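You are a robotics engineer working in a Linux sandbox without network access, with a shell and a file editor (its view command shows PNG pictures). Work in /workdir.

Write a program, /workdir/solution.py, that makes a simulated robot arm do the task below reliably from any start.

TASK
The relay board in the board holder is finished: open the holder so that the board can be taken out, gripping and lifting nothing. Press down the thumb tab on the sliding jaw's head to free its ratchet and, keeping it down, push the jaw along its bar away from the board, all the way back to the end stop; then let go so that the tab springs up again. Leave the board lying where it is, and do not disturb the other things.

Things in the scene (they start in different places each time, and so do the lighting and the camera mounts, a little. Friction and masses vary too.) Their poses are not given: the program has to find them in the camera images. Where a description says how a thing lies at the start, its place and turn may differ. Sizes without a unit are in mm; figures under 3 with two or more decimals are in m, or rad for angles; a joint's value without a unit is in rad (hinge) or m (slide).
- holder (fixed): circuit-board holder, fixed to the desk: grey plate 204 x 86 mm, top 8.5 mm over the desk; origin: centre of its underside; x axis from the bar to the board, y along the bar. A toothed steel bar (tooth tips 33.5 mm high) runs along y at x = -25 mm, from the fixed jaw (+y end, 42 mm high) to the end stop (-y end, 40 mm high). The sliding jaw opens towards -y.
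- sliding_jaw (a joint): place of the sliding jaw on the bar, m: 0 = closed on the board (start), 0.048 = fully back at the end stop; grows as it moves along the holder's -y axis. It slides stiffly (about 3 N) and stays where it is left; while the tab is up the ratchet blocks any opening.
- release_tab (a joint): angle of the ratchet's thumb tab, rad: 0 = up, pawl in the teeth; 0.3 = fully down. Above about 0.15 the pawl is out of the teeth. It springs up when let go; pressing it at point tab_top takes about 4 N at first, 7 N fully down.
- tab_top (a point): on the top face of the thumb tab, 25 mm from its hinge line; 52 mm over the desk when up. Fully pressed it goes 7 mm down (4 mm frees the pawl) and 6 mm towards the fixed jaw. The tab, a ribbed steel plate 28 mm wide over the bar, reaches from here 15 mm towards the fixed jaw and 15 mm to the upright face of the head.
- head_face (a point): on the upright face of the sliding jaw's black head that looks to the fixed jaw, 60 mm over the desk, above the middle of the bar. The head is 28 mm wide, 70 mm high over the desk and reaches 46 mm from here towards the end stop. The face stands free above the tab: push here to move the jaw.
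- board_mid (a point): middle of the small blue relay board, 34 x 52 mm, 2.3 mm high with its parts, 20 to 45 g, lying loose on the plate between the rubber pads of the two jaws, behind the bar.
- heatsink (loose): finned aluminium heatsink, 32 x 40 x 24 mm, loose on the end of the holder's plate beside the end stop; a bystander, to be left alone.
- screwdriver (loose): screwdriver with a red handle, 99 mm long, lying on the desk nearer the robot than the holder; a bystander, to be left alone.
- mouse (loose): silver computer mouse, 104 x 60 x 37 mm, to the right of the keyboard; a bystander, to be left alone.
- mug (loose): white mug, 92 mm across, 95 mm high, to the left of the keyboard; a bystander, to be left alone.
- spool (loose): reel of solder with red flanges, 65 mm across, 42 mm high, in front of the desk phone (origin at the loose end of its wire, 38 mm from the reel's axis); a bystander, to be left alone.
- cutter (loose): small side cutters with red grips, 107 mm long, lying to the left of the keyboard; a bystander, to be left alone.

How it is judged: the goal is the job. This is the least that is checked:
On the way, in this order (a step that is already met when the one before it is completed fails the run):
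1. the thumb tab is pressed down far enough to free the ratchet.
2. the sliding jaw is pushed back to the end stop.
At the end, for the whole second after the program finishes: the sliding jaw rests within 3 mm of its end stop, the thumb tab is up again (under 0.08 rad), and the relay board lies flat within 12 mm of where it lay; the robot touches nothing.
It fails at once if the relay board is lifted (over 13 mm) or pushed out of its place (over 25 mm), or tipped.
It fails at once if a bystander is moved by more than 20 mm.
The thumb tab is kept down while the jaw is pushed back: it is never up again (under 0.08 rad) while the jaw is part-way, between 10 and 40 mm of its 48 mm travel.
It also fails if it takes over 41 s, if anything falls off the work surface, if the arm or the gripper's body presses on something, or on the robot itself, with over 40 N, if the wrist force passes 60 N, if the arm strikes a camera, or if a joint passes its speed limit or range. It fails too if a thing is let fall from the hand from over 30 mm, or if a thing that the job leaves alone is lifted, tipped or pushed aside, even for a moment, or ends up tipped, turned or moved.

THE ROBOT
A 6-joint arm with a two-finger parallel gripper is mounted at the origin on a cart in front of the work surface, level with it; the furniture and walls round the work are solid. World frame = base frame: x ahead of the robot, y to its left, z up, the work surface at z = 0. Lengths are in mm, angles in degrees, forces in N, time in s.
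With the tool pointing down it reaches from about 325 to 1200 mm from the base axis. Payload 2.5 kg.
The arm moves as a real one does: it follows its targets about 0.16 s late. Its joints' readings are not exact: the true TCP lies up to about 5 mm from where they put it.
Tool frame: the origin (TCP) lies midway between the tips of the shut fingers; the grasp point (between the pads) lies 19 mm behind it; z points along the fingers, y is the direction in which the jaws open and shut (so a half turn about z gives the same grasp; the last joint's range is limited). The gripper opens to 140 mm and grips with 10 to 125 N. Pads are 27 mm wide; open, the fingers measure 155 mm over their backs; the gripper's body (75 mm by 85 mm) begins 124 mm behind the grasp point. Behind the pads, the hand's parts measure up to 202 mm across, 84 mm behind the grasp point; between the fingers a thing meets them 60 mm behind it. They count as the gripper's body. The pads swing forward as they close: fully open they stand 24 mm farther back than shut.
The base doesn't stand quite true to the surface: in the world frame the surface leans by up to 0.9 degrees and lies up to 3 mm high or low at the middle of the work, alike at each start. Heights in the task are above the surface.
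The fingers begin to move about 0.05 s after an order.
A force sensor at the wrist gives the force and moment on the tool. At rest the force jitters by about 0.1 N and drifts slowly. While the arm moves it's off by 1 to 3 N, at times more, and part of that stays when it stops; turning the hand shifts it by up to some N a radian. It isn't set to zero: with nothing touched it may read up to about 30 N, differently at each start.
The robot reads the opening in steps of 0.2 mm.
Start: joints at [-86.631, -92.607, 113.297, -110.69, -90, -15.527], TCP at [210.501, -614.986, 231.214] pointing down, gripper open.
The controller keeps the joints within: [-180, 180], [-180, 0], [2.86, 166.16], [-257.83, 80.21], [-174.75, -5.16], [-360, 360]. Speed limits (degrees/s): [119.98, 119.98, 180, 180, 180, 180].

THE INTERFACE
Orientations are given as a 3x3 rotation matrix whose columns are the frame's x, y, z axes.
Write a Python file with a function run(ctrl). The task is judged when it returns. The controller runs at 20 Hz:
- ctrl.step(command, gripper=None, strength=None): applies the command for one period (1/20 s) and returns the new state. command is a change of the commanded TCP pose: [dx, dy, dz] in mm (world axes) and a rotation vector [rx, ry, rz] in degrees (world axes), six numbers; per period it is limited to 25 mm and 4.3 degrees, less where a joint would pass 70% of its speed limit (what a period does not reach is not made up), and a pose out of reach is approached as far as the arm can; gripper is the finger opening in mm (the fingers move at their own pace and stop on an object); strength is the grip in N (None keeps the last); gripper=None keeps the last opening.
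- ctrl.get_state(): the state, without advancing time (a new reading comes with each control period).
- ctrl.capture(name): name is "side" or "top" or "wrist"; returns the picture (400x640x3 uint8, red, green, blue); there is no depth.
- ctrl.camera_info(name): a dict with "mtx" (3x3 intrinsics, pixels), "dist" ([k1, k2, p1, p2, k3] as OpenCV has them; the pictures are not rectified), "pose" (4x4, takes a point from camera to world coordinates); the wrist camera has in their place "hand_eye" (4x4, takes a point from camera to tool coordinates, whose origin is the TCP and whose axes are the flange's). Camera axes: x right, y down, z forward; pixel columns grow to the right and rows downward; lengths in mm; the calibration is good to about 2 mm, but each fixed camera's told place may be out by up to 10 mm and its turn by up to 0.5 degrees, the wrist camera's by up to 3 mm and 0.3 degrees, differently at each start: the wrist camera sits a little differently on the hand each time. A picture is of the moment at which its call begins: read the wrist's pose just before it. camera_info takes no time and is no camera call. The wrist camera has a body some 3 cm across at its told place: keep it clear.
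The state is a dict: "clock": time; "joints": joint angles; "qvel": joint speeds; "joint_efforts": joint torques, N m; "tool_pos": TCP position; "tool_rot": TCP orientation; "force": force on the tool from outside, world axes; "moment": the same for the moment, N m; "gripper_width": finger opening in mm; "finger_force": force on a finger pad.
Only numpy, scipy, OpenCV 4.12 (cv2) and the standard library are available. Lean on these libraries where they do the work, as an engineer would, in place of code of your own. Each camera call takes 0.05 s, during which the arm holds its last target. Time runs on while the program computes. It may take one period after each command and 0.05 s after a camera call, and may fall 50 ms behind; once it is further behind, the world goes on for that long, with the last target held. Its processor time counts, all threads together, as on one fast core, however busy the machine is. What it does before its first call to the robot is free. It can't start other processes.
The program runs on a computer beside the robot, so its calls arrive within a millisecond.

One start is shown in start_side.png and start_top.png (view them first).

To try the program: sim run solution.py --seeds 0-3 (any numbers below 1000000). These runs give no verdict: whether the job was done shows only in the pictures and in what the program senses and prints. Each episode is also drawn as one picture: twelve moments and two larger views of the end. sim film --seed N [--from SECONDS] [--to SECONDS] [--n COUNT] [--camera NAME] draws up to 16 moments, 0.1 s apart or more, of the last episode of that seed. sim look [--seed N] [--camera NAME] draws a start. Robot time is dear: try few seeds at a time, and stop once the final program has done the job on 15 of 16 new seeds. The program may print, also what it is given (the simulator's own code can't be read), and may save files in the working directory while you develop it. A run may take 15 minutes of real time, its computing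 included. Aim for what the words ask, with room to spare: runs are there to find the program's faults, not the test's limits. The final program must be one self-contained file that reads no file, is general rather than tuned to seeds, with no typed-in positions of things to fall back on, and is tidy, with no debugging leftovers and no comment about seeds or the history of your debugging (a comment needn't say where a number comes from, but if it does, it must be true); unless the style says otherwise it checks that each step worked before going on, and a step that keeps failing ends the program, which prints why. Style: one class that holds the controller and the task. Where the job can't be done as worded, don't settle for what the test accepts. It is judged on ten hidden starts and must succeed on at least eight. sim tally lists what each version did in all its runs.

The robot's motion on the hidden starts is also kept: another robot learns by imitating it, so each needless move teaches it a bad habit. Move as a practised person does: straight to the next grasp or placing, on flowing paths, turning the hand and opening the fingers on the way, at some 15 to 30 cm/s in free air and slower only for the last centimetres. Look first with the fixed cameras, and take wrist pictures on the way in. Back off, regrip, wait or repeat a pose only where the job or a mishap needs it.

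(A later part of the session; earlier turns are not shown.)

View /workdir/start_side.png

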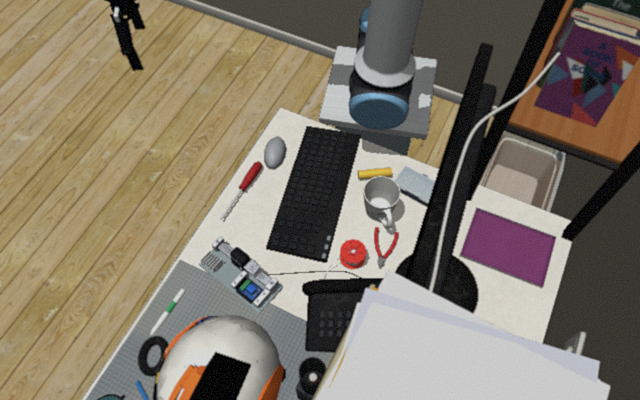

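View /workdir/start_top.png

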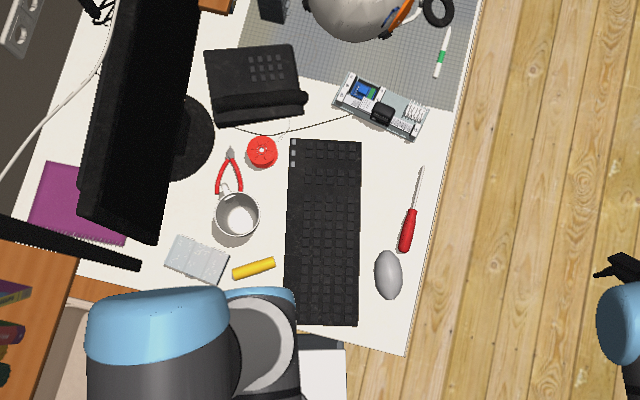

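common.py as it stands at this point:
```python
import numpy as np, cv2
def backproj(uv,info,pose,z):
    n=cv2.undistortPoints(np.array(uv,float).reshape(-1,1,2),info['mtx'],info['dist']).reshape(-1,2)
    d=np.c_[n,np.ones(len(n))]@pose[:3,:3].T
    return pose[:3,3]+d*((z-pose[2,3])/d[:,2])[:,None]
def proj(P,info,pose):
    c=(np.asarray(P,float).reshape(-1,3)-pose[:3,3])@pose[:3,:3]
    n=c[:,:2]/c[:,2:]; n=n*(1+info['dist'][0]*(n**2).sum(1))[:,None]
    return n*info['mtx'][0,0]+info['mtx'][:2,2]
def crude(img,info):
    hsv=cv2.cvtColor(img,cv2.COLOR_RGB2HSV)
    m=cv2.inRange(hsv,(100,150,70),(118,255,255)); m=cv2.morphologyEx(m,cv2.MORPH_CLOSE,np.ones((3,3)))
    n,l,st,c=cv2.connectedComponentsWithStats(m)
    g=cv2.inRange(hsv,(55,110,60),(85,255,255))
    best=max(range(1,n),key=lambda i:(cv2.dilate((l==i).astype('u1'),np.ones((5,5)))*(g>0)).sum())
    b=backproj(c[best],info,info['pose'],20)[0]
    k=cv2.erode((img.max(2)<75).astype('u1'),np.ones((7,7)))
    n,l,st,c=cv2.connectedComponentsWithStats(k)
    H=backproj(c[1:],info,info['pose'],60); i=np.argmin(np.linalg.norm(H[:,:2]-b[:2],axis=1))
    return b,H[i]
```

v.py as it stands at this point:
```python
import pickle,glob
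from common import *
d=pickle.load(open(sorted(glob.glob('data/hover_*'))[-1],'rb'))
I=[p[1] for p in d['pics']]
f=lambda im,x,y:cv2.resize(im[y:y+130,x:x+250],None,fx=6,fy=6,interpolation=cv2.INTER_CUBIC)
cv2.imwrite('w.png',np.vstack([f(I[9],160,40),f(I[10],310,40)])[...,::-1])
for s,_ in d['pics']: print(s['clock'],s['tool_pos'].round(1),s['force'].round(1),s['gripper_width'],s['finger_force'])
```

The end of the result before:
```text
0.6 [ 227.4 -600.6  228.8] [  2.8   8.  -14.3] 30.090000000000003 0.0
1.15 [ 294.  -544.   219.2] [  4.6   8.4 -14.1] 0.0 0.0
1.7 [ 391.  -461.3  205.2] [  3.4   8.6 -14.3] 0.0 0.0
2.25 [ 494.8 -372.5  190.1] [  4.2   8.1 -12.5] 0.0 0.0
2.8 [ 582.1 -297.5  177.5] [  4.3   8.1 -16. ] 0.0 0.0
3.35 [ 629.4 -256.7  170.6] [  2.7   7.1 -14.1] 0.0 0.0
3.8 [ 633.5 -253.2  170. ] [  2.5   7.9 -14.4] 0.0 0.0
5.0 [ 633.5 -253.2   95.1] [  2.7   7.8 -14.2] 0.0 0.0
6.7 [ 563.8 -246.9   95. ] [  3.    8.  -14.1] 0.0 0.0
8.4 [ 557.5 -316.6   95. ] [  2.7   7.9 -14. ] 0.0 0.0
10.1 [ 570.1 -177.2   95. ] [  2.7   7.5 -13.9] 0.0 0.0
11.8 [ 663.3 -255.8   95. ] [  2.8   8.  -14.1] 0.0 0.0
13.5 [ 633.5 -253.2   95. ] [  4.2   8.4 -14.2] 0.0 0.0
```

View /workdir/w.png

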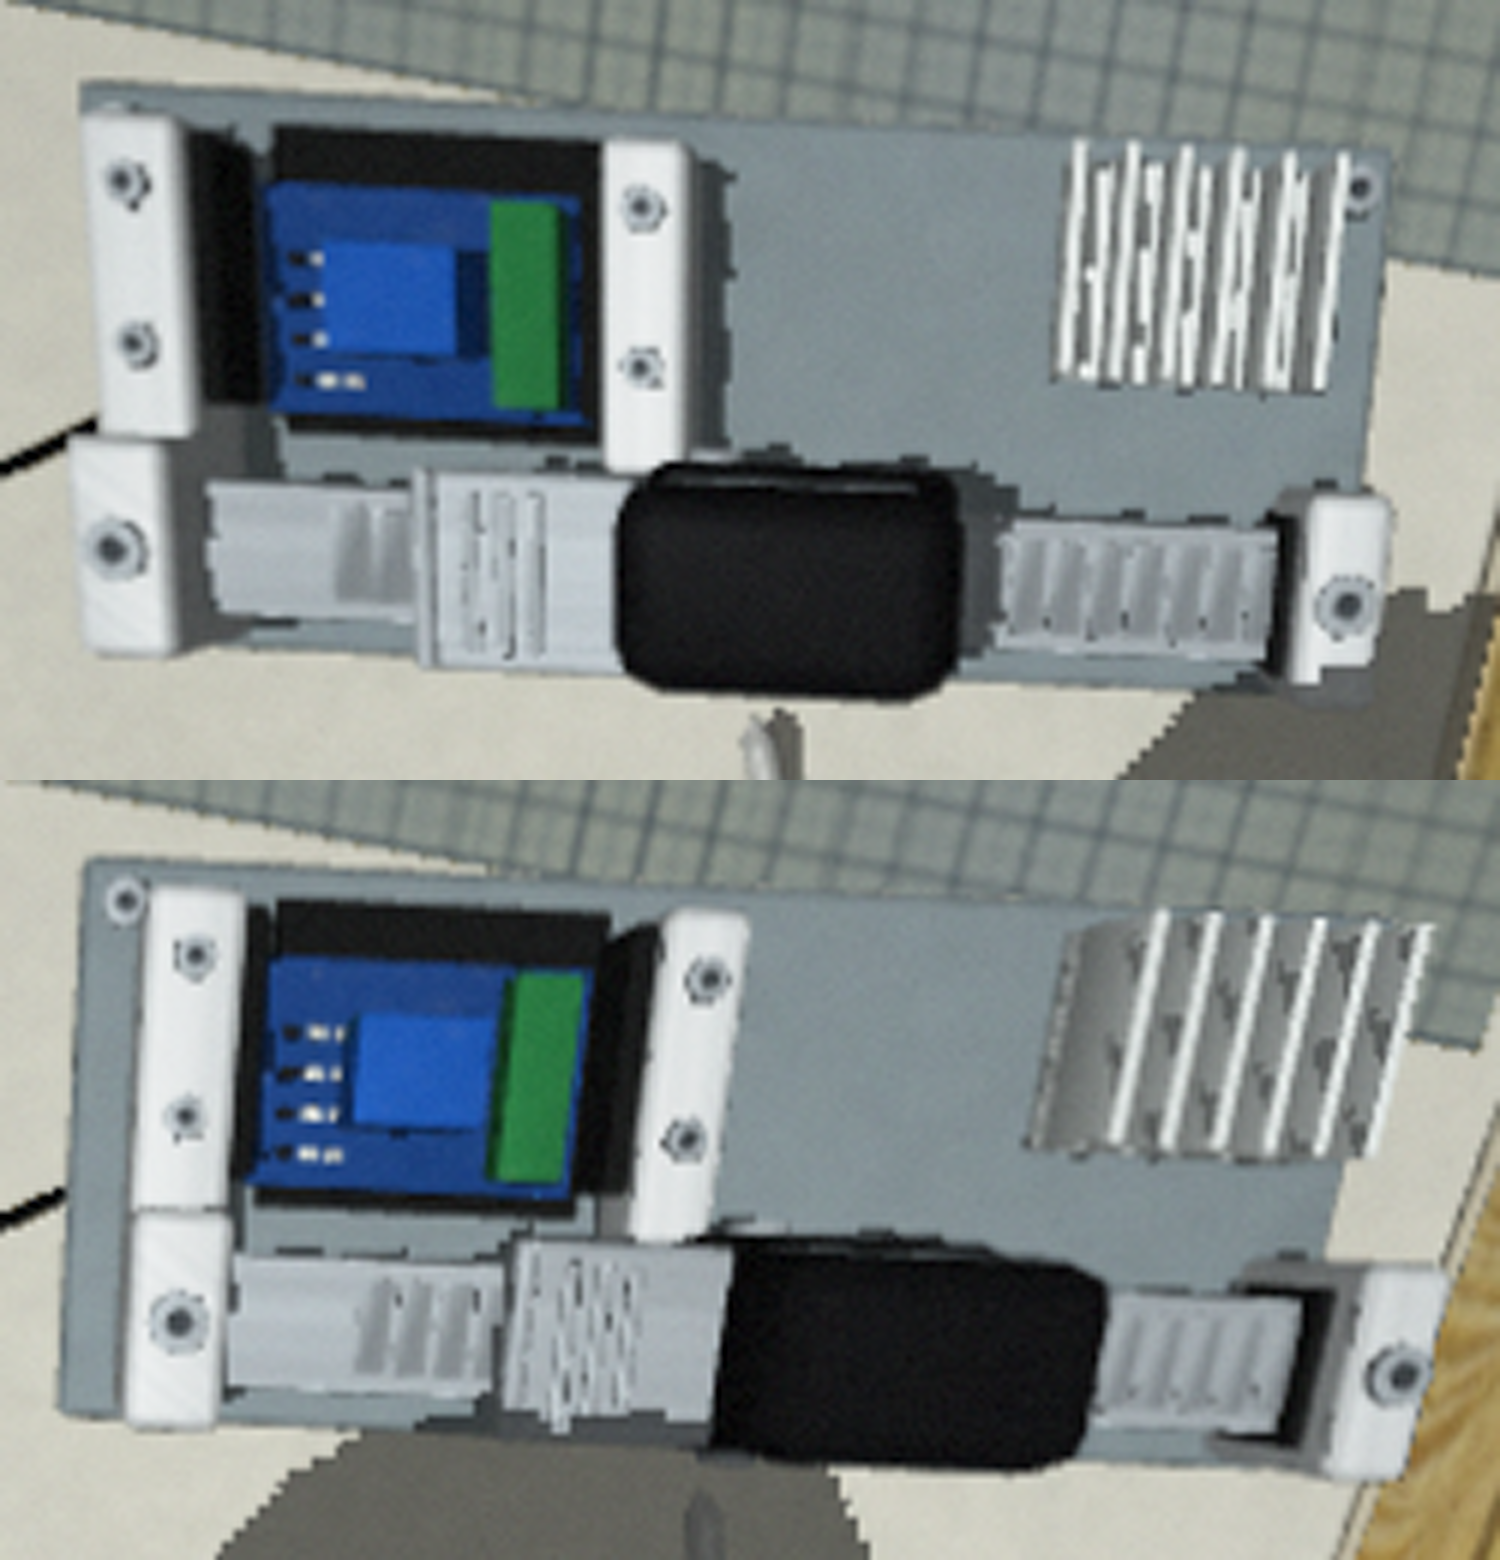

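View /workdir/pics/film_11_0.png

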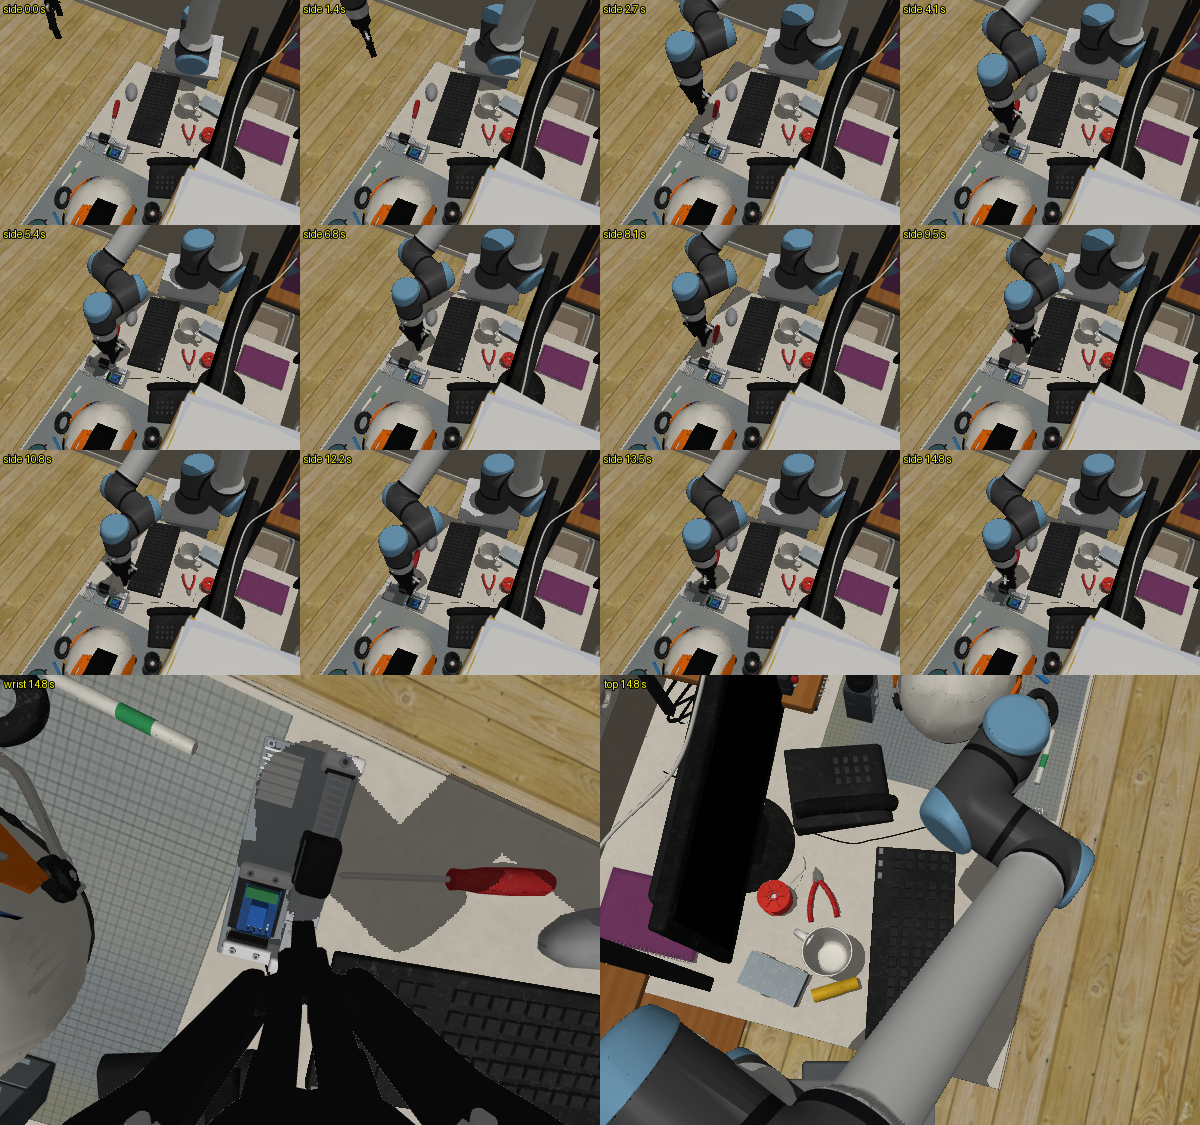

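```bash
cd /workdir; cat > v.py <<'E'
import pickle,glob
from common import *
np.set_printoptions(suppress=True,precision=1)
d=pickle.load(open(sorted(glob.glob('data/hover_*'))[0],'rb'));wi=d['wi']
def pose(s):
    T=np.eye(4);T[:3,:3]=s['tool_rot'];T[:3,3]=s['tool_pos'];return T@wi['hand_eye']
A={'f1':((123,181),(195,955)),'f2':((133,343),(186,1116)),'f3':((113,550),(178,1323)),'s1':((641,207),(708,978)),'s2':((640,367),(688,1139)),'e':((1347,605),(1403,1376)),
'tabF1':((420,468),(516,1241)),'tabF2':((418,666),(503,1408)),'plate1':((80,83),(88,859)),'g1':((491,201),(515,973)),'g2':((560,408),(560,1182)),'jaw1':((604,140),(668,908)),'jaw2':((686,470),(708,1240)),'fj1':((85,115),(150,887)),'fj2':((172,655),(215,1427))}
def tri(obs):
    M=np.zeros((3,3));b=np.zeros(3)
    for T,uv in obs:
        v=backproj(uv,wi,T,0)[0]-T[:3,3];v/=np.linalg.norm(v);Q=np.eye(3)-np.outer(v,v);M+=Q;b+=Q@T[:3,3]
    p=np.linalg.solve(M,b);return p,[float(np.linalg.norm(proj(p,wi,T)[0]-uv).round(1)) for T,uv in obs]
P={}
for k,(a,b) in A.items():
    P[k],e=tri([(pose(d['pics'][9][0]),(np.array(a)+.5)/6-.5+(160,40)),(pose(d['pics'][10][0]),(np.array(b)-(0,780)+.5)/6-.5+(310,40))]);print(k,P[k],e)
y=P['f3']-P['e'];y[2]=0;y/=np.linalg.norm(y);R=np.c_[np.cross(y,[0,0,1]),y,[0,0,1]]
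o=(P['f3']+P['e'])/2;o[2]=0;o=o+R[:,0]*25
print(o,np.degrees(np.arctan2(R[1,0],R[0,0])))
for k in P:print(k,(P[k]-o)@R)
# silhouettes on planes
for i,(ox,oy),pts in((9,(160,40),[(616,570,64),(963,580,66),(790,700,66),(790,492,70),(430,570,52),(620,570,52)]),(10,(310,40-130),[(720,1340,52),(1100,1370,68),(1300,1360,33)])):
    for u,v,z in pts: print(i,(backproj((np.array([u,v])+.5)/6-.5+(ox,oy),wi,pose(d['pics'][i][0]),z)[0]-o)@R)
print((pose(d['pics'][9][0])[:3,3]-o)@R,(pose(d['pics'][10][0])[:3,3]-o)@R)
I=[p[1] for p in d['pics']]
g=lambda im:(255*(im/255.)**.5).astype('u1')
f=lambda im,x,y:cv2.resize(g(im)[y:y+150,x:x+250],None,fx=6,fy=6,interpolation=cv2.INTER_CUBIC)
cv2.imwrite('w.png',np.vstack([f(I[7],230,125),f(I[4],190,60)])[...,::-1])
print(proj([[13.5,7.5,0],[13.5,-7.5,0],[0,0,0]],wi,wi['hand_eye']))
E
python3 v.py
```

View /workdir/w.png

```text
f1 [ 690.3 -208.6   36.1] [0.7, 0.7]
f2 [ 668.3 -205.7   36.6] [0.7, 0.7]
f3 [ 639.3 -201.7   47.6] [0.7, 0.7]
s1 [ 680.5 -282.3   35.6] [0.8, 0.8]
s2 [ 658.5 -279.3   36. ] [0.7, 0.7]
e [ 615.4 -380.2   45.7] [0.7, 0.7]
tabF1 [ 646.7 -249.4   53.3] [0.7, 0.7]
tabF2 [ 621.8 -246.    57.3] [3.2, 3.2]
plate1 [ 708.7 -195.3   12.3] [0.5, 0.5]
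g1 [ 685.2 -257.9   22.4] [0.7, 0.7]
g2 [ 654.2 -264.1   22.7] [0.6, 0.6]
jaw1 [ 690.7 -277.6   32.2] [1.0, 1.0]
jaw2 [ 643.4 -283.7   32. ] [0.9, 0.9]
fj1 [ 700.5 -203.1   31.6] [0.9, 0.9]
fj2 [ 623.6 -206.3   45.3] [0.8, 0.8]
[ 652.1 -294.3    0. ] -7.627929795641395
f1 [26.4 90.  36.1]
f2 [ 4.3 89.9 36.6]
f3 [-25.   90.   47.6]
s1 [26.5 15.7 35.6]
s2 [ 4.3 15.7 36. ]
e [-25.  -90.   45.7]
tabF1 [-11.4  43.8  53.3]
tabF2 [-36.5  43.8  57.3]
plate1 [ 43.  105.6  12.3]
g1 [27.9 40.4 22.4]
g2 [-1.9 30.1 22.7]
jaw1 [36.  21.6 32.2]
jaw2 [-10.    9.3  32. ]
fj1 [35.8 96.8 31.6]
fj2 [-40.   83.4  45.3]
9 [-24.1  14.5  64. ]
9 [-23.2 -33.   66. ]
9 [-40.5  -9.9  66. ]
9 [-12.5  -9.5  70. ]
9 [-26.1  43.1  52. ]
9 [-24.8  15.9  52. ]
10 [-23.2  12.8  52. ]
10 [-24.4 -32.8  68. ]
10 [-23.2 -83.2  33. ]
[ -7.1 -28.2 318.2] [-13.2 111.6 318.2]
[[328.5 210.4]
 [309.  210.4]
 [318.7 226.9]]
```

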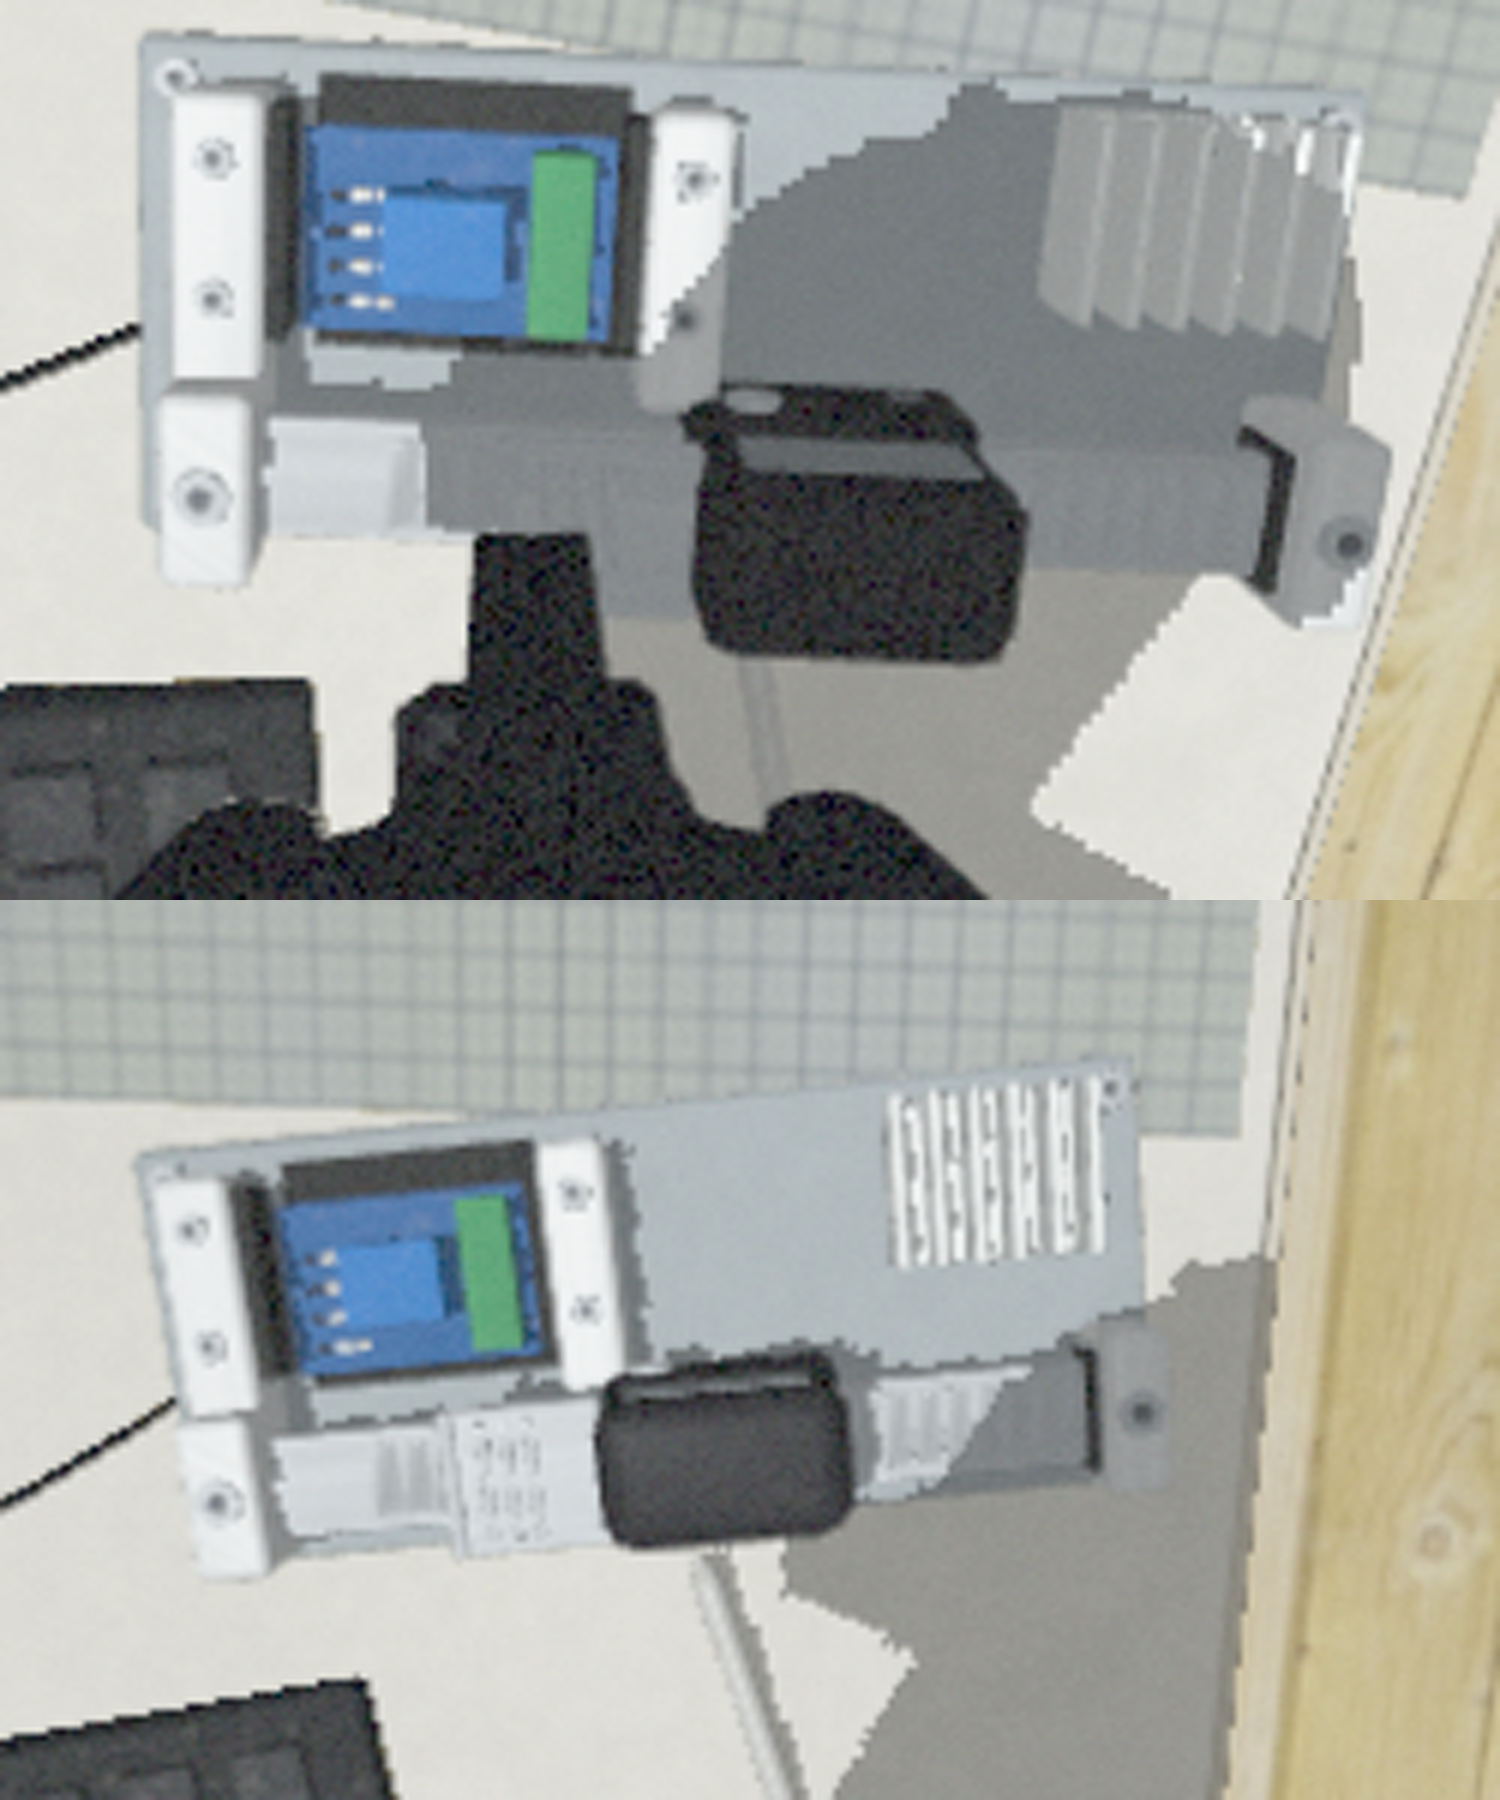

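```bash
cd /workdir; cat > solution.py <<'E'
"""Open the circuit-board holder: press the thumb tab with the shut fingers, slide the jaw back, let go.

Lengths are in mm, forces in N, times in s. The holder's frame has y along the bar towards the fixed
jaw, x from the bar to the board, and its origin on the desk, level with the middle of the bar.
A holder pose is (x, y, z, yaw in rad).
"""
import cv2
import numpy as np
from scipy.optimize import least_squares
from scipy.spatial.transform import Rotation

PERIOD = 0.05
MAX_STEP = 24.0

# The holder, with its jaw closed.
TRAVEL = 48.0
TAB_TOP = np.array([-25.0, 28.5, 52.0])
BOARD_MID = np.array([13.0, 55.0, 14.0])
SCREWS = np.array([[26.4, 90.0, 32.5], [4.3, 90.0, 32.5], [-25.0, 90.0, 44.0], [-25.0, -90.0, 42.0],
                   [26.4, 15.7, 32.5], [4.3, 15.7, 32.5]])
ON_JAW = np.array([False, False, False, False, True, True])
WHITE, STEEL, GREY, BLACK, BLUE = (225,) * 3, (185,) * 3, (125, 138, 143), (30,) * 3, (25, 75, 165)
FACES = [  # x range, y range, height, colour
    ((-6, 33), (87, 93), 30, WHITE),      # fixed jaw
    ((-37, -13), (87, 93), 42, WHITE),    # its post
    ((-2, 33), (13, 19), 30, WHITE),      # sliding jaw
    ((-37, -13), (-93, -87), 40, WHITE),  # end stop
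    ((-32, -18), (50, 78), 33, STEEL),    # bar
    ((-32, -18), (-76, -48), 33, STEEL),
    ((-35, -15), (22, 41), 52, STEEL),    # tab
    ((-35, -15), (-29, 10), 68, BLACK),   # head
    ((2, 26), (44, 72), 16, BLUE),        # board
    ((6, 38), (-42, -2), 8.5, GREY),      # plate
]

# The hand.
TIP_HALF = np.array([13.5, 7.5])  # half size of the shut fingertips along tool x and y
TOOL_DOWN = np.diag([1.0, -1.0, -1.0])


class TaskError(Exception):
    """A step did not work."""


def yaw_matrix(yaw):
    c, s = np.cos(yaw), np.sin(yaw)
    return np.array([[c, -s, 0.0], [s, c, 0.0], [0.0, 0.0, 1.0]])


def to_world(pose, points):
    return np.asarray(points) @ yaw_matrix(pose[3]).T + pose[:3]


def smoothstep(u):
    u = np.clip(u, 0.0, 1.0)
    return u * u * (3 - 2 * u)


def project(info, camera, points):
    """Pixels of points (..., 3) seen by a camera at the 4x4 pose `camera`."""
    local = (points - camera[:3, 3]) @ camera[:3, :3]
    flat = local[..., :2] / local[..., 2:]
    flat = flat * (1 + info["dist"][0] * (flat ** 2).sum(-1, keepdims=True))
    return flat * np.diag(info["mtx"])[:2] + info["mtx"][:2, 2]


def pixel_on_plane(info, camera, pixel, z):
    """The point at height z that is seen at the pixel."""
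    flat = cv2.undistortPoints(np.array([[pixel]], float), info["mtx"], info["dist"]).ravel()
    ray = camera[:3, :3] @ np.append(flat, 1.0)
    return camera[:3, 3] + ray * (z - camera[2, 3]) / ray[2]


def sample(image, pixels):
    """Image values at an (n, m, 2) array of pixels."""
    return cv2.remap(image, pixels.astype(np.float32), None, cv2.INTER_LINEAR)


def placements(pose, points, pivot, shifts, turns):
    """Poses near `pose`, turned about the holder point `pivot` and shifted, and the points at each."""
    offsets = np.array([(dx, dy, 0.0, 0.0) for dx in shifts for dy in shifts])
    anchor = to_world(pose, pivot)
    poses, placed = [], []
    for yaw in pose[3] + np.radians(turns):
        turned = np.append(anchor - yaw_matrix(yaw) @ pivot, yaw)
        poses.append(turned + offsets)
        placed.append(to_world(turned, points) + offsets[:, None, :3])
    return np.concatenate(poses), np.concatenate(placed)


def match_holder(image, info):
    """Best (correlation, pose) of the holder's coloured faces round the blue patches of a fixed picture."""
    cells = [((x, y, z), colour) for xs, ys, z, colour in FACES
             for x in np.linspace(*xs, 4) for y in np.linspace(*ys, 3)]
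    points = np.array([point for point, _ in cells])
    colours = np.array([colour for _, colour in cells], np.float32).ravel()
    colours -= colours.mean()
    colours /= np.linalg.norm(colours)
    camera = info["pose"]
    soft = cv2.GaussianBlur(image, (0, 0), 0.8).astype(np.float32)

    def search(pose, shifts, turns):
        poses, placed = placements(pose, points, BOARD_MID, shifts, turns)
        seen = sample(soft, project(info, camera, placed)).reshape(len(poses), -1)
        seen -= seen.mean(1, keepdims=True)
        scores = seen @ colours / (np.linalg.norm(seen, axis=1) + 1e-6)
        return scores.max(), poses[scores.argmax()]

    blue = cv2.inRange(cv2.cvtColor(image, cv2.COLOR_RGB2HSV), (100, 120, 60), (120, 255, 255))
    blue = cv2.morphologyEx(blue, cv2.MORPH_CLOSE, np.ones((3, 3), np.uint8))
    _, _, stats, centres = cv2.connectedComponentsWithStats(blue)
    found = []
    for area, centre in zip(stats[1:, cv2.CC_STAT_AREA], centres[1:]):
        if 40 < area < 800:
            board = pixel_on_plane(info, camera, centre, BOARD_MID[2])
            found.append(search(np.append(board - BOARD_MID, 0.0), [0], np.arange(0, 360, 4)))
    if not found:
        return 0.0, None
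    _, pose = max(found, key=lambda match: match[0])
    _, pose = search(pose, np.arange(-9, 10, 3), np.arange(-9, 10, 3))
    return search(pose, np.arange(-2, 3), np.arange(-2, 3))


def dot_map(image, radius):
    """How much darker (log ratio) each pixel is than a ring round it, so that shadows matter little."""
    level = np.log(cv2.GaussianBlur(image[..., 1].astype(np.float32), (0, 0), 0.7) + 8)
    size = 2 * int(round(radius)) + 1
    ring = cv2.circle(np.zeros((size, size), np.uint8), (size // 2, size // 2), size // 2, 1)
    return np.maximum(cv2.erode(level, ring) - level, 0)


def dot_near(dots, pixel, reach):
    """Centre of the strongest dot within `reach` of the pixel, or None."""
    u, v = np.round(pixel).astype(int)
    edge = reach + 2
    if not (edge <= u < dots.shape[1] - edge and edge <= v < dots.shape[0] - edge):
        return None
    _, peak, _, at = cv2.minMaxLoc(dots[v - reach:v + reach + 1, u - reach:u + reach + 1])
    if peak < 0.08:
        return None
    u, v = u - reach + at[0], v - reach + at[1]
    m = cv2.moments(np.maximum(dots[v - 2:v + 3, u - 2:u + 3] - peak / 3, 0))
    return np.array([u - 2 + m["m10"] / m["m00"], v - 2 + m["m01"] / m["m00"]])


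def screws_at(opening):
    return SCREWS - np.outer(ON_JAW, [0.0, opening, 0.0])


def screw_dots(image, info, camera, pose):
    distance = np.linalg.norm(to_world(pose, TAB_TOP) - camera[:3, 3])
    return dot_map(image, 4.3 * info["mtx"][0, 0] / distance)


def fit_screws(dots, info, camera, pose, screws, reach):
    """The holder pose, within `reach` of `pose`, that puts the screws on dots of a wrist picture, or None."""
    shifts = np.arange(-reach, reach + 0.1, 1.5)
    poses, placed = placements(pose, screws, TAB_TOP, shifts, np.arange(-reach, reach + 0.1, 3) / 4)
    wide = cv2.dilate(np.minimum(dots, 0.25), np.ones((3, 3), np.uint8))
    start = poses[sample(wide, project(info, camera, placed)).sum(1).argmax()]
    seen = [dot_near(dots, pixel, 3) for pixel in project(info, camera, to_world(start, screws))]
    used = [i for i, pixel in enumerate(seen) if pixel is not None]
    while len(used) >= 4:
        def misfit(p):
            errors = project(info, camera, to_world(p, screws[used])) - [seen[i] for i in used]
            return np.append(errors, 0.1 * (p[2] - pose[2]))
        fit = least_squares(misfit, start, method="lm")
        errors = np.linalg.norm(fit.fun[:-1].reshape(-1, 2), axis=1)
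        if errors.max() < 1.0:
            return fit.x
        used.pop(errors.argmax())
    return None


def camera_slip(image, info):
    """Shift of the wrist camera on the hand, from where it sees the shut fingertips, or None."""
    tip = np.array([TIP_HALF[0], 0.0, 0.0])
    u, v = np.round(project(info, info["hand_eye"], tip)).astype(int)
    patch = cv2.GaussianBlur(image[v - 12:v + 16, u - 24:u + 25].max(2), (3, 3), 0).astype(float)
    finger, ground = np.median(patch[-4:, 22:27]), np.percentile(patch[:, [0, -1]], 20)
    if ground < finger + 30:
        return None
    dark = np.clip(2 * (finger + ground - 2 * patch) / (ground - finger) + 0.5, 0, 1)
    top = len(dark) - dark[:, 22:27].sum(0).mean() - 0.5
    rows = dark[int(top) + 3:int(top) + 7]
    width = 2 * TIP_HALF[1] * info["mtx"][0, 0] / np.linalg.norm(tip - info["hand_eye"][:3, 3])
    if len(rows) < 4 or np.abs(rows.sum(1) - width).max() > 2.5:
        return None
    middle = np.average(np.arange(rows.shape[1]), weights=rows.sum(0))
    slip = tip - pixel_on_plane(info, info["hand_eye"], (u - 24 + middle, v - 12 + top), 0.0)
    return slip if np.linalg.norm(slip) < 7 else None
E
cat > t.py <<'E'
import pickle,glob,time
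from solution import *
np.set_printoptions(suppress=True,precision=1)
F=lambda p:None if p is None else np.r_[to_world(p,TAB_TOP),np.degrees(p[3])]
for f in sorted(glob.glob('data/start_*')):
    d=pickle.load(open(f,'rb'))
    for n in('top','side'):
        t=time.process_time();s,p=match_holder(d[n],d[n+'_info']);print(n,round(s,2),F(p),round(time.process_time()-t,3),end=' | ')
    print()
d=pickle.load(open(sorted(glob.glob('data/hover_*'))[0],'rb'));wi=d['wi']
p=match_holder(d['top'],d['top_info'])[1]
for s,im in d['pics']:
    T=np.eye(4);T[:3,:3]=s['tool_rot'];T[:3,3]=s['tool_pos'];T=T@wi['hand_eye']
    t=time.process_time();dots=screw_dots(im,wi,T,p);q=fit_screws(dots,wi,T,p,SCREWS,18);t=time.process_time()-t
    print(s['tool_pos'],F(q),round(t,3),camera_slip(im,wi), q is not None and (100*sample(cv2.dilate(dots,np.ones((3,3))),project(wi,T,to_world(q,SCREWS))[None])).round())
E
python3 t.py
```

```text
top 0.96 [ 637.5 -261.1   52.   352. ] 0.021 | side 0.96 [ 628.1 -252.8   52.   352. ] 0.018 | 
top 0.94 [ 629.3 -199.5   52.    -4. ] 0.018 | side 0.95 [ 637.4 -214.    52.   355. ] 0.02 | 
top 0.92 [ 637.9 -243.    52.   306. ] 0.016 | side 0.9 [ 642.1 -232.9   52.   306. ] 0.017 | 
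top 0.95 [ 636.4 -236.9   52.   344. ] 0.018 | side 0.95 [ 636.6 -229.5   52.   344. ] 0.021 | 
top 0.72 [ 635.2 -221.4   52.   306. ] 0.015 | side 0.92 [ 634.2 -239.5   52.   324. ] 0.014 | 
top 0.94 [ 620.9 -251.    52.   300. ] 0.015 | side 0.89 [ 628.  -256.9   52.   301. ] 0.017 | 
top 0.89 [ 666.9 -224.7   52.   329. ] 0.015 | side 0.95 [ 669.2 -213.2   52.   329. ] 0.018 | 
top 0.92 [ 663.3 -237.    52.   312. ] 0.019 | side 0.92 [ 656.1 -236.4   52.   312. ] 0.021 | 
top 0.94 [ 637.7 -212.3   52.   347. ] 0.016 | side 0.95 [ 631.5 -218.1   52.   346. ] 0.017 | 
top 0.94 [ 646.6 -245.2   52.    -2. ] 0.015 | side 0.95 [ 638.3 -239.6   52.    -1. ] 0.017 | 
[ 227.4 -600.6  228.8] None 0.007 None False
[ 294.  -544.   219.2] None 0.006 [2.7 0.4 0. ] False
[ 391.  -461.3  205.2] None 0.009 None False
[ 494.8 -372.5  190.1] [ 631.3 -260.9   55.8  352.2] 0.008 None [[ 8.  5. 39. 43. 14. 16.]]
[ 582.1 -297.5  177.5] [ 631.1 -262.1   55.   352.3] 0.008 [3.1 0.2 0. ] [[34. 32. 55. 64. 37. 40.]]
[ 629.4 -256.7  170.6] [ 631.1 -262.9   54.6  352.4] 0.008 [3.3 0.3 0. ] [[31. 34. 64. 62. 42. 43.]]
[ 633.5 -253.2  170. ] [ 631.  -262.8   54.5  352.3] 0.007 [3.3 0.4 0. ] [[31. 34. 57. 65. 33. 35.]]
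[ 633.5 -253.2   95.1] [ 630.8 -263.1   55.3  352.4] 0.008 [2.5 0.2 0. ] [[53. 62. 62. 75. 48. 69.]]
[ 563.8 -246.9   95. ] [ 631.  -262.9   56.1  352.4] 0.007 [3.2 0.3 0. ] [[45. 42. 57. 71. 49. 53.]]
[ 557.5 -316.6   95. ] [ 630.6 -262.7   55.8  352.3] 0.008 [3.2 0.2 0. ] [[26. 50. 62. 73. 45. 56.]]
[ 570.1 -177.2   95. ] [ 631.7 -262.8   55.7  352.4] 0.008 None [[62. 58. 75. 62. 61. 61.]]
[ 663.3 -255.8   95. ] [ 630.6 -263.3   55.4  352.3] 0.008 [3.2 0.3 0. ] [[55. 57. 57. 53. 70. 67.]]
[ 633.5 -253.2   95. ] [ 633.5 -261.7   54.7  352.3] 0.007 [2.5 0.6 0. ] [[48. 49.  0. 78. 66. 68.]]
```

```bash
cd /workdir; sed -i 's/0.0), \[0\], np.arange(0, 360, 4)))/0.0), [-12, -6, 0, 6, 12], np.arange(0, 360, 6)))/' solution.py; python3 t.py | head -10; cp solution.py vis.py
cat vis.py > probe2.py; cat >> probe2.py <<'E'
import pickle,time
def run(ctrl):
    np.set_printoptions(suppress=True,precision=1,linewidth=150)
    s=ctrl.get_state(); P=s['tool_pos'].copy(); R=s['tool_rot'].copy(); wi=ctrl.camera_info('wrist'); pics=[]
    pose=match_holder(ctrl.capture('side'),ctrl.camera_info('side'))[1]
    def move(p,r,n,f=None):
        nonlocal P,R,s
        p0=P.copy(); w=Rotation.from_matrix(r@R.T).as_rotvec(degrees=True); u0=0
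        for i in range(1,n+1):
            u=smoothstep(i/n)
            s=ctrl.step(np.r_[(p-p0)*(u-u0),w*(u-u0)],gripper=0,strength=60); u0=u
        P,R=p.copy(),r
    def snap():
        s=ctrl.get_state();im=ctrl.capture('wrist');pics.append((s,im));T=np.eye(4);T[:3,:3]=s['tool_rot'];T[:3,3]=s['tool_pos'];return im,T
    move(to_world(pose,TAB_TOP+(0,0,90)),yaw_matrix(pose[3])@TOOL_DOWN,55);move(P,R,5)
    im,T=snap();sl=camera_slip(im,wi);print(sl);wi['hand_eye'][:3,3]+=sl;T=T@wi['hand_eye']
    pose=fit_screws(screw_dots(im,wi,T,pose),wi,T,pose,SCREWS,18);print(pose)
    H=yaw_matrix(pose[3])
    move(to_world(pose,TAB_TOP+(0,6,6)),H@TOOL_DOWN,20);move(P,R,8);f0=s['force'];snap()
    def go(d):
        nonlocal P,s
        P=P+H@d;s=ctrl.step(np.r_[H@d,0,0,0]);f=(s['force']-f0)@H
        print(round(s['clock'],2),(P-pose[:3])@H-TAB_TOP,(s['tool_pos']-pose[:3])@H-TAB_TOP,f,round(s['gripper_width'],1));return f
    for i in range(60):
        if go([0,0,-.4])[2]>12:break
    for i in range(5):go([0,0,0])
    snap()
    for i in range(90):
        f=go([0,-1 if i<42 else -.4,0])
        if f[1]>10 or f[2]>25:break
    for i in range(5):go([0,0,0])
    snap()
    for i in range(20):go([0,-.2 if i<15 else 0,.7])
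    move(P+(0,0,50),R,12);move(P,R,5);im,T=snap();T=T@wi['hand_eye']
    dots=screw_dots(im,wi,T,pose);q=fit_screws(dots,wi,T,pose,SCREWS[:4],4);print(q)
    for p in screws_at(48)[4:]:
        w=to_world(q,p);print((pixel_on_plane(wi,T,dot_near(dots,project(wi,T,w),5),w[2])-w)@H)
    pickle.dump(pics,open('data/p2.pkl','wb'))
E
sim run probe2.py --seeds 0
```

```text
top 0.96 [ 637.5 -261.1   52.   352. ] 0.067 | side 0.96 [ 628.1 -252.8   52.   352. ] 0.243 | 
top 0.94 [ 629.3 -199.5   52.   356. ] 0.144 | side 0.95 [ 637.4 -214.    52.   355. ] 0.257 | 
top 0.92 [ 637.9 -243.    52.   306. ] 0.143 | side 0.9 [ 642.1 -232.9   52.   306. ] 0.242 | 
top 0.95 [ 636.4 -236.9   52.   344. ] 0.145 | side 0.95 [ 636.6 -229.5   52.   344. ] 0.255 | 
top 0.91 [ 633.6 -239.7   52.   324. ] 0.141 | side 0.92 [ 634.2 -239.5   52.   324. ] 0.24 | 
top 0.94 [ 620.9 -251.    52.   300. ] 0.156 | side 0.89 [ 628.  -256.9   52.   301. ] 0.255 | 
top 0.89 [ 666.9 -224.7   52.   329. ] 0.146 | side 0.95 [ 669.2 -213.2   52.   329. ] 0.254 | 
top 0.92 [ 663.3 -237.    52.   312. ] 0.14 | side 0.92 [ 656.1 -236.4   52.   312. ] 0.256 | 
top 0.94 [ 637.7 -212.3   52.   347. ] 0.141 | side 0.95 [ 631.5 -218.1   52.   346. ] 0.254 | 
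top 0.94 [ 646.6 -245.2   52.    -2. ] 0.157 | side 0.95 [ 638.3 -239.6   52.    -1. ] 0.257 | 
seed 0: stopped at 11.05 s: the program stopped with an error, or used up its computing time (11.05 s, 0.05 s of it while the program computed)
  peaks (forces smoothed over 0.04 s; joint_speed as a share of its limit): {'wrist_N': 21.59, 'joint_speed': 0.24}
  printed:
    Traceback (most recent call last):
      File "/workdir/probe2.py", line 228, in run
        w=to_world(q,p);print((pixel_on_plane(wi,T,dot_near(dots,project(wi,T,w),5),w[2])-w)@H)
                               ~~~~~~~~~~~~~~^^^^^^^^^^^^^^^^^^^^^^^^^^^^^^^^^^^^^^^^^^^^
      File "/workdir/probe2.py", line 69, in pixel_on_plane
        flat = cv2.undistortPoints(np.array([[pixel]], float), info["mtx"], info["dist"]).ravel()
               ~~~~~~~~~~~~~~~~~~~^^^^^^^^^^^^^^^^^^^^^^^^^^^^^^^^^^^^^^^^^^^^^^^^^^^^^^^
    cv2.error: OpenCV(4.12.0) /io/opencv/modules/calib3d/src/undistort.dispatch.cpp:538: error: (-215:Assertion failed) npoints >= 0 && src.isContinuous() && (depth == CV_32F || depth == CV_64F) in function 'undistortPoints'
    
    [3.3 0.5 0. ]
    [ 655.2 -295.3    3.3    6.1]
    4.65 [-0.   6.   5.6] [0. 6. 6.] [-0.  -0.1 -0. ] 0.0
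    4.7 [-0.   6.   5.2] [-0.   6.   5.9] [-0.2 -0.2  0.2] 0.0
    4.75 [-0.   6.   4.8] [0.  6.  5.8] [-0.2 -0.4  0.4] 0.0
    4.8 [-0.   6.   4.4] [0.  6.  5.5] [-0.2 -0.3 -0.1] 0.0
    4.85 [-0.  6.  4.] [0.  6.  5.1] [ 0.  -0.4 -0.1] 0.0
    4.9 [-0.   6.   3.6] [0.  6.  4.8] [ 0.1 -0.3  0.2] 0.0
    4.95 [-0.   6.   3.2] [0.  6.  4.4] [0.  0.1 0. ] 0.0
    5.0 [-0.   6.   2.8] [0. 6. 4.] [ 0.1 -0.3  0. ] 0.0
    5.05 [-0.   6.   2.4] [0.  6.  3.6] [-0.1 -0.2  0.1] 0.0
    5.1 [-0.  6.  2.] [0.  6.  3.2] [-0.5 -0.1 -0.2] 0.0
    5.15 [-0.   6.   1.6] [0.  6.  2.8] [-0.7 -0.5 -0.2] 0.0
    5.2 [-0.   6.   1.2] [0.  6.  2.4] [-0.2 -0.7  0.1] 0.0
    5.25 [-0.   6.   0.8] [0. 6. 2.] [-0.1 -0.8  0.5] 0.0
    5.3 [-0.   6.   0.4] [0.  6.  1.6] [ 0.2 -0.3  0.1] 0.0
    5.35 [-0.  6.  0.] [0.1 6.  1.3] [-1.   1.2  4.4] -0.0
    5.4 [-0.   6.  -0.4] [0.1 6.  0.9] [-2.3  2.9  5.2] -0.0
    5.45 [-0.   6.  -0.8] [0.1 6.1 0.6] [-2.2  2.3  5.9] -0.0
    5.5 [-0.   6.  -1.2] [0.1 6.1 0.2] [-2.5  2.3  6.1] -0.0
    5.55 [-0.   6.  -1.6] [ 0.1  6.1 -0.2] [-2.8  5.   8.7] -0.0
    5.6 [-0.  6. -2.] [ 0.2  6.3 -0.5] [-3.4  6.6  9.9] -0.0
    5.65 [-0.   6.  -2.4] [ 0.2  6.4 -0.9] [-3.9  8.2 11.3] -0.0
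    5.7 [-0.   6.  -2.8] [ 0.2  6.5 -1.3] [-3.9  9.6 12.3] -0.0
    5.75 [-0.   6.  -2.8] [ 0.2  6.6 -1.7] [-3.8 11.  13.2] -0.0
    5.8 [-0.   6.  -2.8] [ 0.2  6.8 -2. ] [-3.8 11.8 13.3] -0.0
    5.85 [-0.   6.  -2.8] [ 0.2  6.3 -2.2] [-1.6  2.7  6.2] -0.0
    5.9 [-0.   6.  -2.8] [ 0.2  6.1 -2.3] [-1.8  2.3  6.5] -0.0
    5.95 [-0.   6.  -2.8] [ 0.2  6.1 -2.4] [-1.6  2.5  6.3] -0.0
    6.05 [-0.   5.  -2.8] [ 0.2  6.  -2.5] [-1.9  2.6  6.3] -0.0
    6.1 [-0.   4.  -2.8] [ 0.2  5.8 -2.5] [-1.9  3.1  6.4] -0.0
    6.15 [-0.   3.  -2.8] [ 0.2  5.3 -2.5] [-2.2  2.9  6.5] -0.0
    6.2 [-0.   2.  -2.8] [ 0.1  4.7 -2.5] [-2.1  2.7  6.5] -0.0
    6.25 [-0.   1.  -2.8] [ 0.2  3.9 -2.5] [-2.5  2.4  6.3] -0.0
    6.3 [-0.   0.  -2.8] [ 0.1  2.9 -2.5] [-2.7  2.2  6.3] -0.0
    6.35 [-0.  -1.  -2.8] [ 0.1  2.  -2.5] [-2.5  2.7  6.7] -0.0
    6.4 [-0.  -2.  -2.8] [ 0.1  1.  -2.5] [-2.4  2.7  6.1] -0.0
    6.45 [-0.  -3.  -2.8] [ 0.1  0.1 -2.6] [-2.5  2.9  6.3] -0.0
    6.5 [-0.  -4.  -2.8] [ 0.1 -0.9 -2.6] [-3.2  2.4  6.2] -0.0
    6.55 [-0.  -5.  -2.8] [ 0.1 -1.9 -2.6] [-3.1  2.1  6.2] -0.0
    6.6 [-0.  -6.  -2.8] [ 0.1 -2.9 -2.6] [-2.9  2.4  6.3] -0.0
    6.65 [-0.  -7.  -2.8] [ 0.1 -3.9 -2.6] [-2.2  2.7  6.3] -0.0
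    6.7 [-0.  -8.  -2.8] [ 0.1 -4.9 -2.6] [-1.9  3.   6.7] -0.0
    6.75 [-0.  -9.  -2.8] [ 0.1 -6.  -2.6] [-2.7  2.7  6.4] -0.0
    6.8 [ -0.  -10.   -2.8] [ 0.1 -6.9 -2.6] [-3.1  2.5  6.1] -0.0
    6.85 [ -0.  -11.   -2.8] [ 0.1 -7.9 -2.6] [-2.4  2.8  6.6] -0.0
    6.9 [ -0.  -12.   -2.8] [ 0.1 -8.9 -2.6] [-3.2  2.8  7.2] -0.0
    6.95 [ -0.  -13.   -2.8] [ 0.1 -9.9 -2.6] [-3.2  2.8  6.7] -0.0
    7.0 [ -0.  -14.   -2.8] [  0.1 -10.9  -2.6] [-3.1  2.8  6.5] -0.0
    7.05 [ -0.  -15.   -2.8] [  0.1 -11.9  -2.6] [-3.   2.3  6.6] -0.0
    7.1 [ -0.  -16.   -2.8] [  0.1 -12.9  -2.6] [-3.   3.   6.7] -0.0
    7.15 [ -0.  -17.   -2.8] [  0.1 -13.9  -2.6] [-2.9  3.3  7.1] -0.0
    7.2 [ -0.  -18.   -2.8] [  0.1 -14.9  -2.6] [-3.2  2.9  6.5] -0.0
    7.25 [ -0.  -19.   -2.8] [  0.1 -15.9  -2.6] [-3.1  3.1  5.7] -0.0
    7.3 [ -0.  -20.   -2.8] [  0.1 -16.9  -2.6] [-3.   2.6  6. ] -0.0
    7.35 [ -0.  -21.   -2.8] [  0.  -17.9  -2.6] [-2.7  2.6  6.6] -0.0
    7.4 [ -0.  -22.   -2.8] [  0.  -18.9  -2.6] [-3.2  2.8  6.9] -0.0
    7.45 [ -0.  -23.   -2.8] [  0.  -19.9  -2.6] [-3.4  3.   6.2] -0.0
    7.5 [ -0.  -24.   -2.8] [  0.  -20.9  -2.6] [-3.2  2.9  6.5] -0.0
    7.55 [ -0.  -25.   -2.8] [  0.  -21.9  -2.6] [-2.8  3.1  6.2] -0.0
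    7.6 [ -0.  -26.   -2.8] [  0.  -22.9  -2.6] [-3.2  3.1  6. ] -0.0
    7.65 [ -0.  -27.   -2.8] [  0.  -23.9  -2.6] [-3.6  2.6  6.2] -0.0
    7.7 [ -0.  -28.   -2.8] [  0.  -24.9  -2.6] [-3.4  3.2  5.9] -0.0
    7.75 [ -0.  -29.   -2.8] [  0.  -25.9  -2.6] [-3.8  3.   6.4] -0.0
    7.8 [ -0.  -30.   -2.8] [  0.  -26.9  -2.6] [-3.3  3.4  6.3] -0.0
    7.85 [ -0.  -31.   -2.8] [ -0.  -27.9  -2.6] [-3.1  2.9  6.6] -0.0
    7.9 [ -0.  -32.   -2.8] [ -0.  -28.9  -2.6] [-3.5  3.3  6.8] -0.0
    7.95 [ -0.  -33.   -2.8] [ -0.  -29.9  -2.6] [-3.8  2.9  6.6] -0.0
    8.0 [ -0.  -34.   -2.8] [ -0.  -30.9  -2.7] [-4.1  2.5  6.5] -0.0
    8.05 [ -0.  -35.   -2.8] [ -0.  -31.9  -2.6] [-3.8  3.1  6. ] -0.0
    8.1 [ -0.  -36.   -2.8] [ -0.  -32.9  -2.6] [-3.6  3.   6.7] -0.0
    8.15 [ -0.  -36.4  -2.8] [ -0.  -33.9  -2.7] [-4.3  2.3  6.4] -0.0
    8.2 [ -0.  -36.8  -2.8] [ -0.  -34.8  -2.6] [-4.3  2.7  6.5] -0.0
    8.25 [ -0.  -37.2  -2.8] [ -0.  -35.5  -2.6] [-3.9  2.2  6.5] -0.0
    8.3 [ -0.  -37.6  -2.8] [ -0.  -36.1  -2.7] [-3.8  2.4  6.6] -0.0
    8.35 [ -0.  -38.   -2.8] [ -0.1 -36.6  -2.7] [-4.3  2.   6.9] -0.0
    8.4 [ -0.  -38.4  -2.8] [ -0.  -37.   -2.7] [-4.1  2.4  6.9] -0.0
    8.45 [ -0.  -38.8  -2.8] [ -0.1 -37.5  -2.7] [-4.4  2.5  6.7] -0.0
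    8.5 [ -0.  -39.2  -2.8] [ -0.1 -37.9  -2.7] [-3.9  2.7  6.4] -0.0
    8.55 [ -0.  -39.6  -2.8] [ -0.1 -38.3  -2.7] [-3.9  2.6  6.3] -0.0
    8.6 [ -0.  -40.   -2.8] [ -0.1 -38.7  -2.7] [-3.8  2.4  6.2] -0.0
    8.65 [ -0.  -40.4  -2.8] [ -0.1 -39.1  -2.7] [-4.   2.   6.1] -0.0
    8.7 [ -0.  -40.8  -2.8] [ -0.1 -39.5  -2.7] [-4.1  2.3  6.5] -0.0
    8.75 [ -0.  -41.2  -2.8] [ -0.1 -39.9  -2.7] [-4.   5.1  7.8] -0.0
    8.8 [ -0.  -41.6  -2.8] [ -0.1 -40.1  -2.7] [-4.3  7.6  9. ] -0.0
    8.85 [ -0.  -42.   -2.8] [ -0.1 -40.3  -2.7] [-4.9 10.1 10.2] -0.0
    8.9 [ -0.  -42.   -2.8] [ -0.1 -40.5  -2.7] [-5.  12.3 11.6] -0.0
    8.95 [ -0.  -42.   -2.8] [ -0.1 -40.6  -2.7] [-5.5 13.9 12.7] -0.0
    9.0 [ -0.  -42.   -2.8] [ -0.1 -40.7  -2.8] [-5.3 14.9 13.4] -0.0
    9.05 [ -0.  -42.   -2.8] [ -0.1 -40.7  -2.8] [-5.4 15.4 13.6] -0.0
    9.1 [ -0.  -42.   -2.8] [ -0.1 -40.7  -2.8] [-5.5 15.8 13.8] -0.0
    9.2 [ -0.  -42.2  -2.1] [ -0.1 -40.7  -2.7] [-5.4 15.9 13.7] -0.0
    9.25 [ -0.  -42.4  -1.4] [ -0.1 -40.8  -2.6] [-5.2 15.6 13.6] -0.0
    9.3 [ -0.  -42.6  -0.7] [ -0.1 -40.9  -2.3] [-5.2 14.7 13. ] -0.0
    9.35 [ -0.  -42.8   0. ] [ -0.1 -41.1  -1.8] [-5.1 14.  12.7] -0.0
    9.4 [ -0.  -43.    0.7] [ -0.1 -41.4  -1.2] [-5.8 12.6 12.5] -0.0
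    9.45 [ -0.  -43.2   1.4] [ -0.1 -41.7  -0.6] [-5.5 11.2 11.6] -0.0
    9.5 [ -0.  -43.4   2.1] [ -0.1 -42.    0.1] [-4.1  7.6  9.1] -0.0
    9.55 [ -0.  -43.6   2.8] [ -0.  -42.4   0.8] [-4.2  6.6  7.9] -0.0
    9.6 [ -0.  -43.8   3.5] [ -0.  -42.8   1.5] [-1.4  2.8  4.7] -0.0
    9.65 [ -0.  -44.    4.2] [  0.  -43.3   2.2] [ 0.4 -0.7  0.2] -0.0
    9.7 [ -0.  -44.2   4.9] [  0.  -43.6   2.9] [ 0.1 -0.3 -0. ] -0.0
    9.75 [ -0.  -44.4   5.6] [  0.  -43.8   3.5] [ 0.  -0.5  0. ] -0.0
    9.8 [ -0.  -44.6   6.3] [  0.  -44.    4.2] [-0.1 -0.2  0.2] -0.0
    9.85 [ -0.  -44.8   7. ] [  0.  -44.2   4.9] [ 0.  -0.1  0.5] -0.0
    9.9 [ -0.  -45.    7.7] [  0.  -44.4   5.6] [-0.5 -0.   0.1] -0.0
    9.95 [ -0.  -45.    8.4] [ -0.  -44.6   6.3] [-0.2 -0.1  0.1] -0.0
    10.0 [ -0.  -45.    9.1] [  0.  -44.8   7. ] [-0.2  0.  -0. ] -0.0
    10.05 [ -0.  -45.    9.8] [  0.  -44.9   7.7] [-0.4  0.3 -0.1] -0.0
    10.1 [ -0.  -45.   10.5] [  0.  -44.9   8.4] [0.2 0.1 0.2] -0.0
    10.15 [ -0.  -45.   11.2] [  0.  -45.    9.1] [ 0.1  0.7 -0.1] -0.0
    [ 654.7 -295.7    4.4    6.1]
    [0.1 0.2 0. ]
seed 0 drawn, picture: /workdir/pics/film_12_0.png
1 run
```

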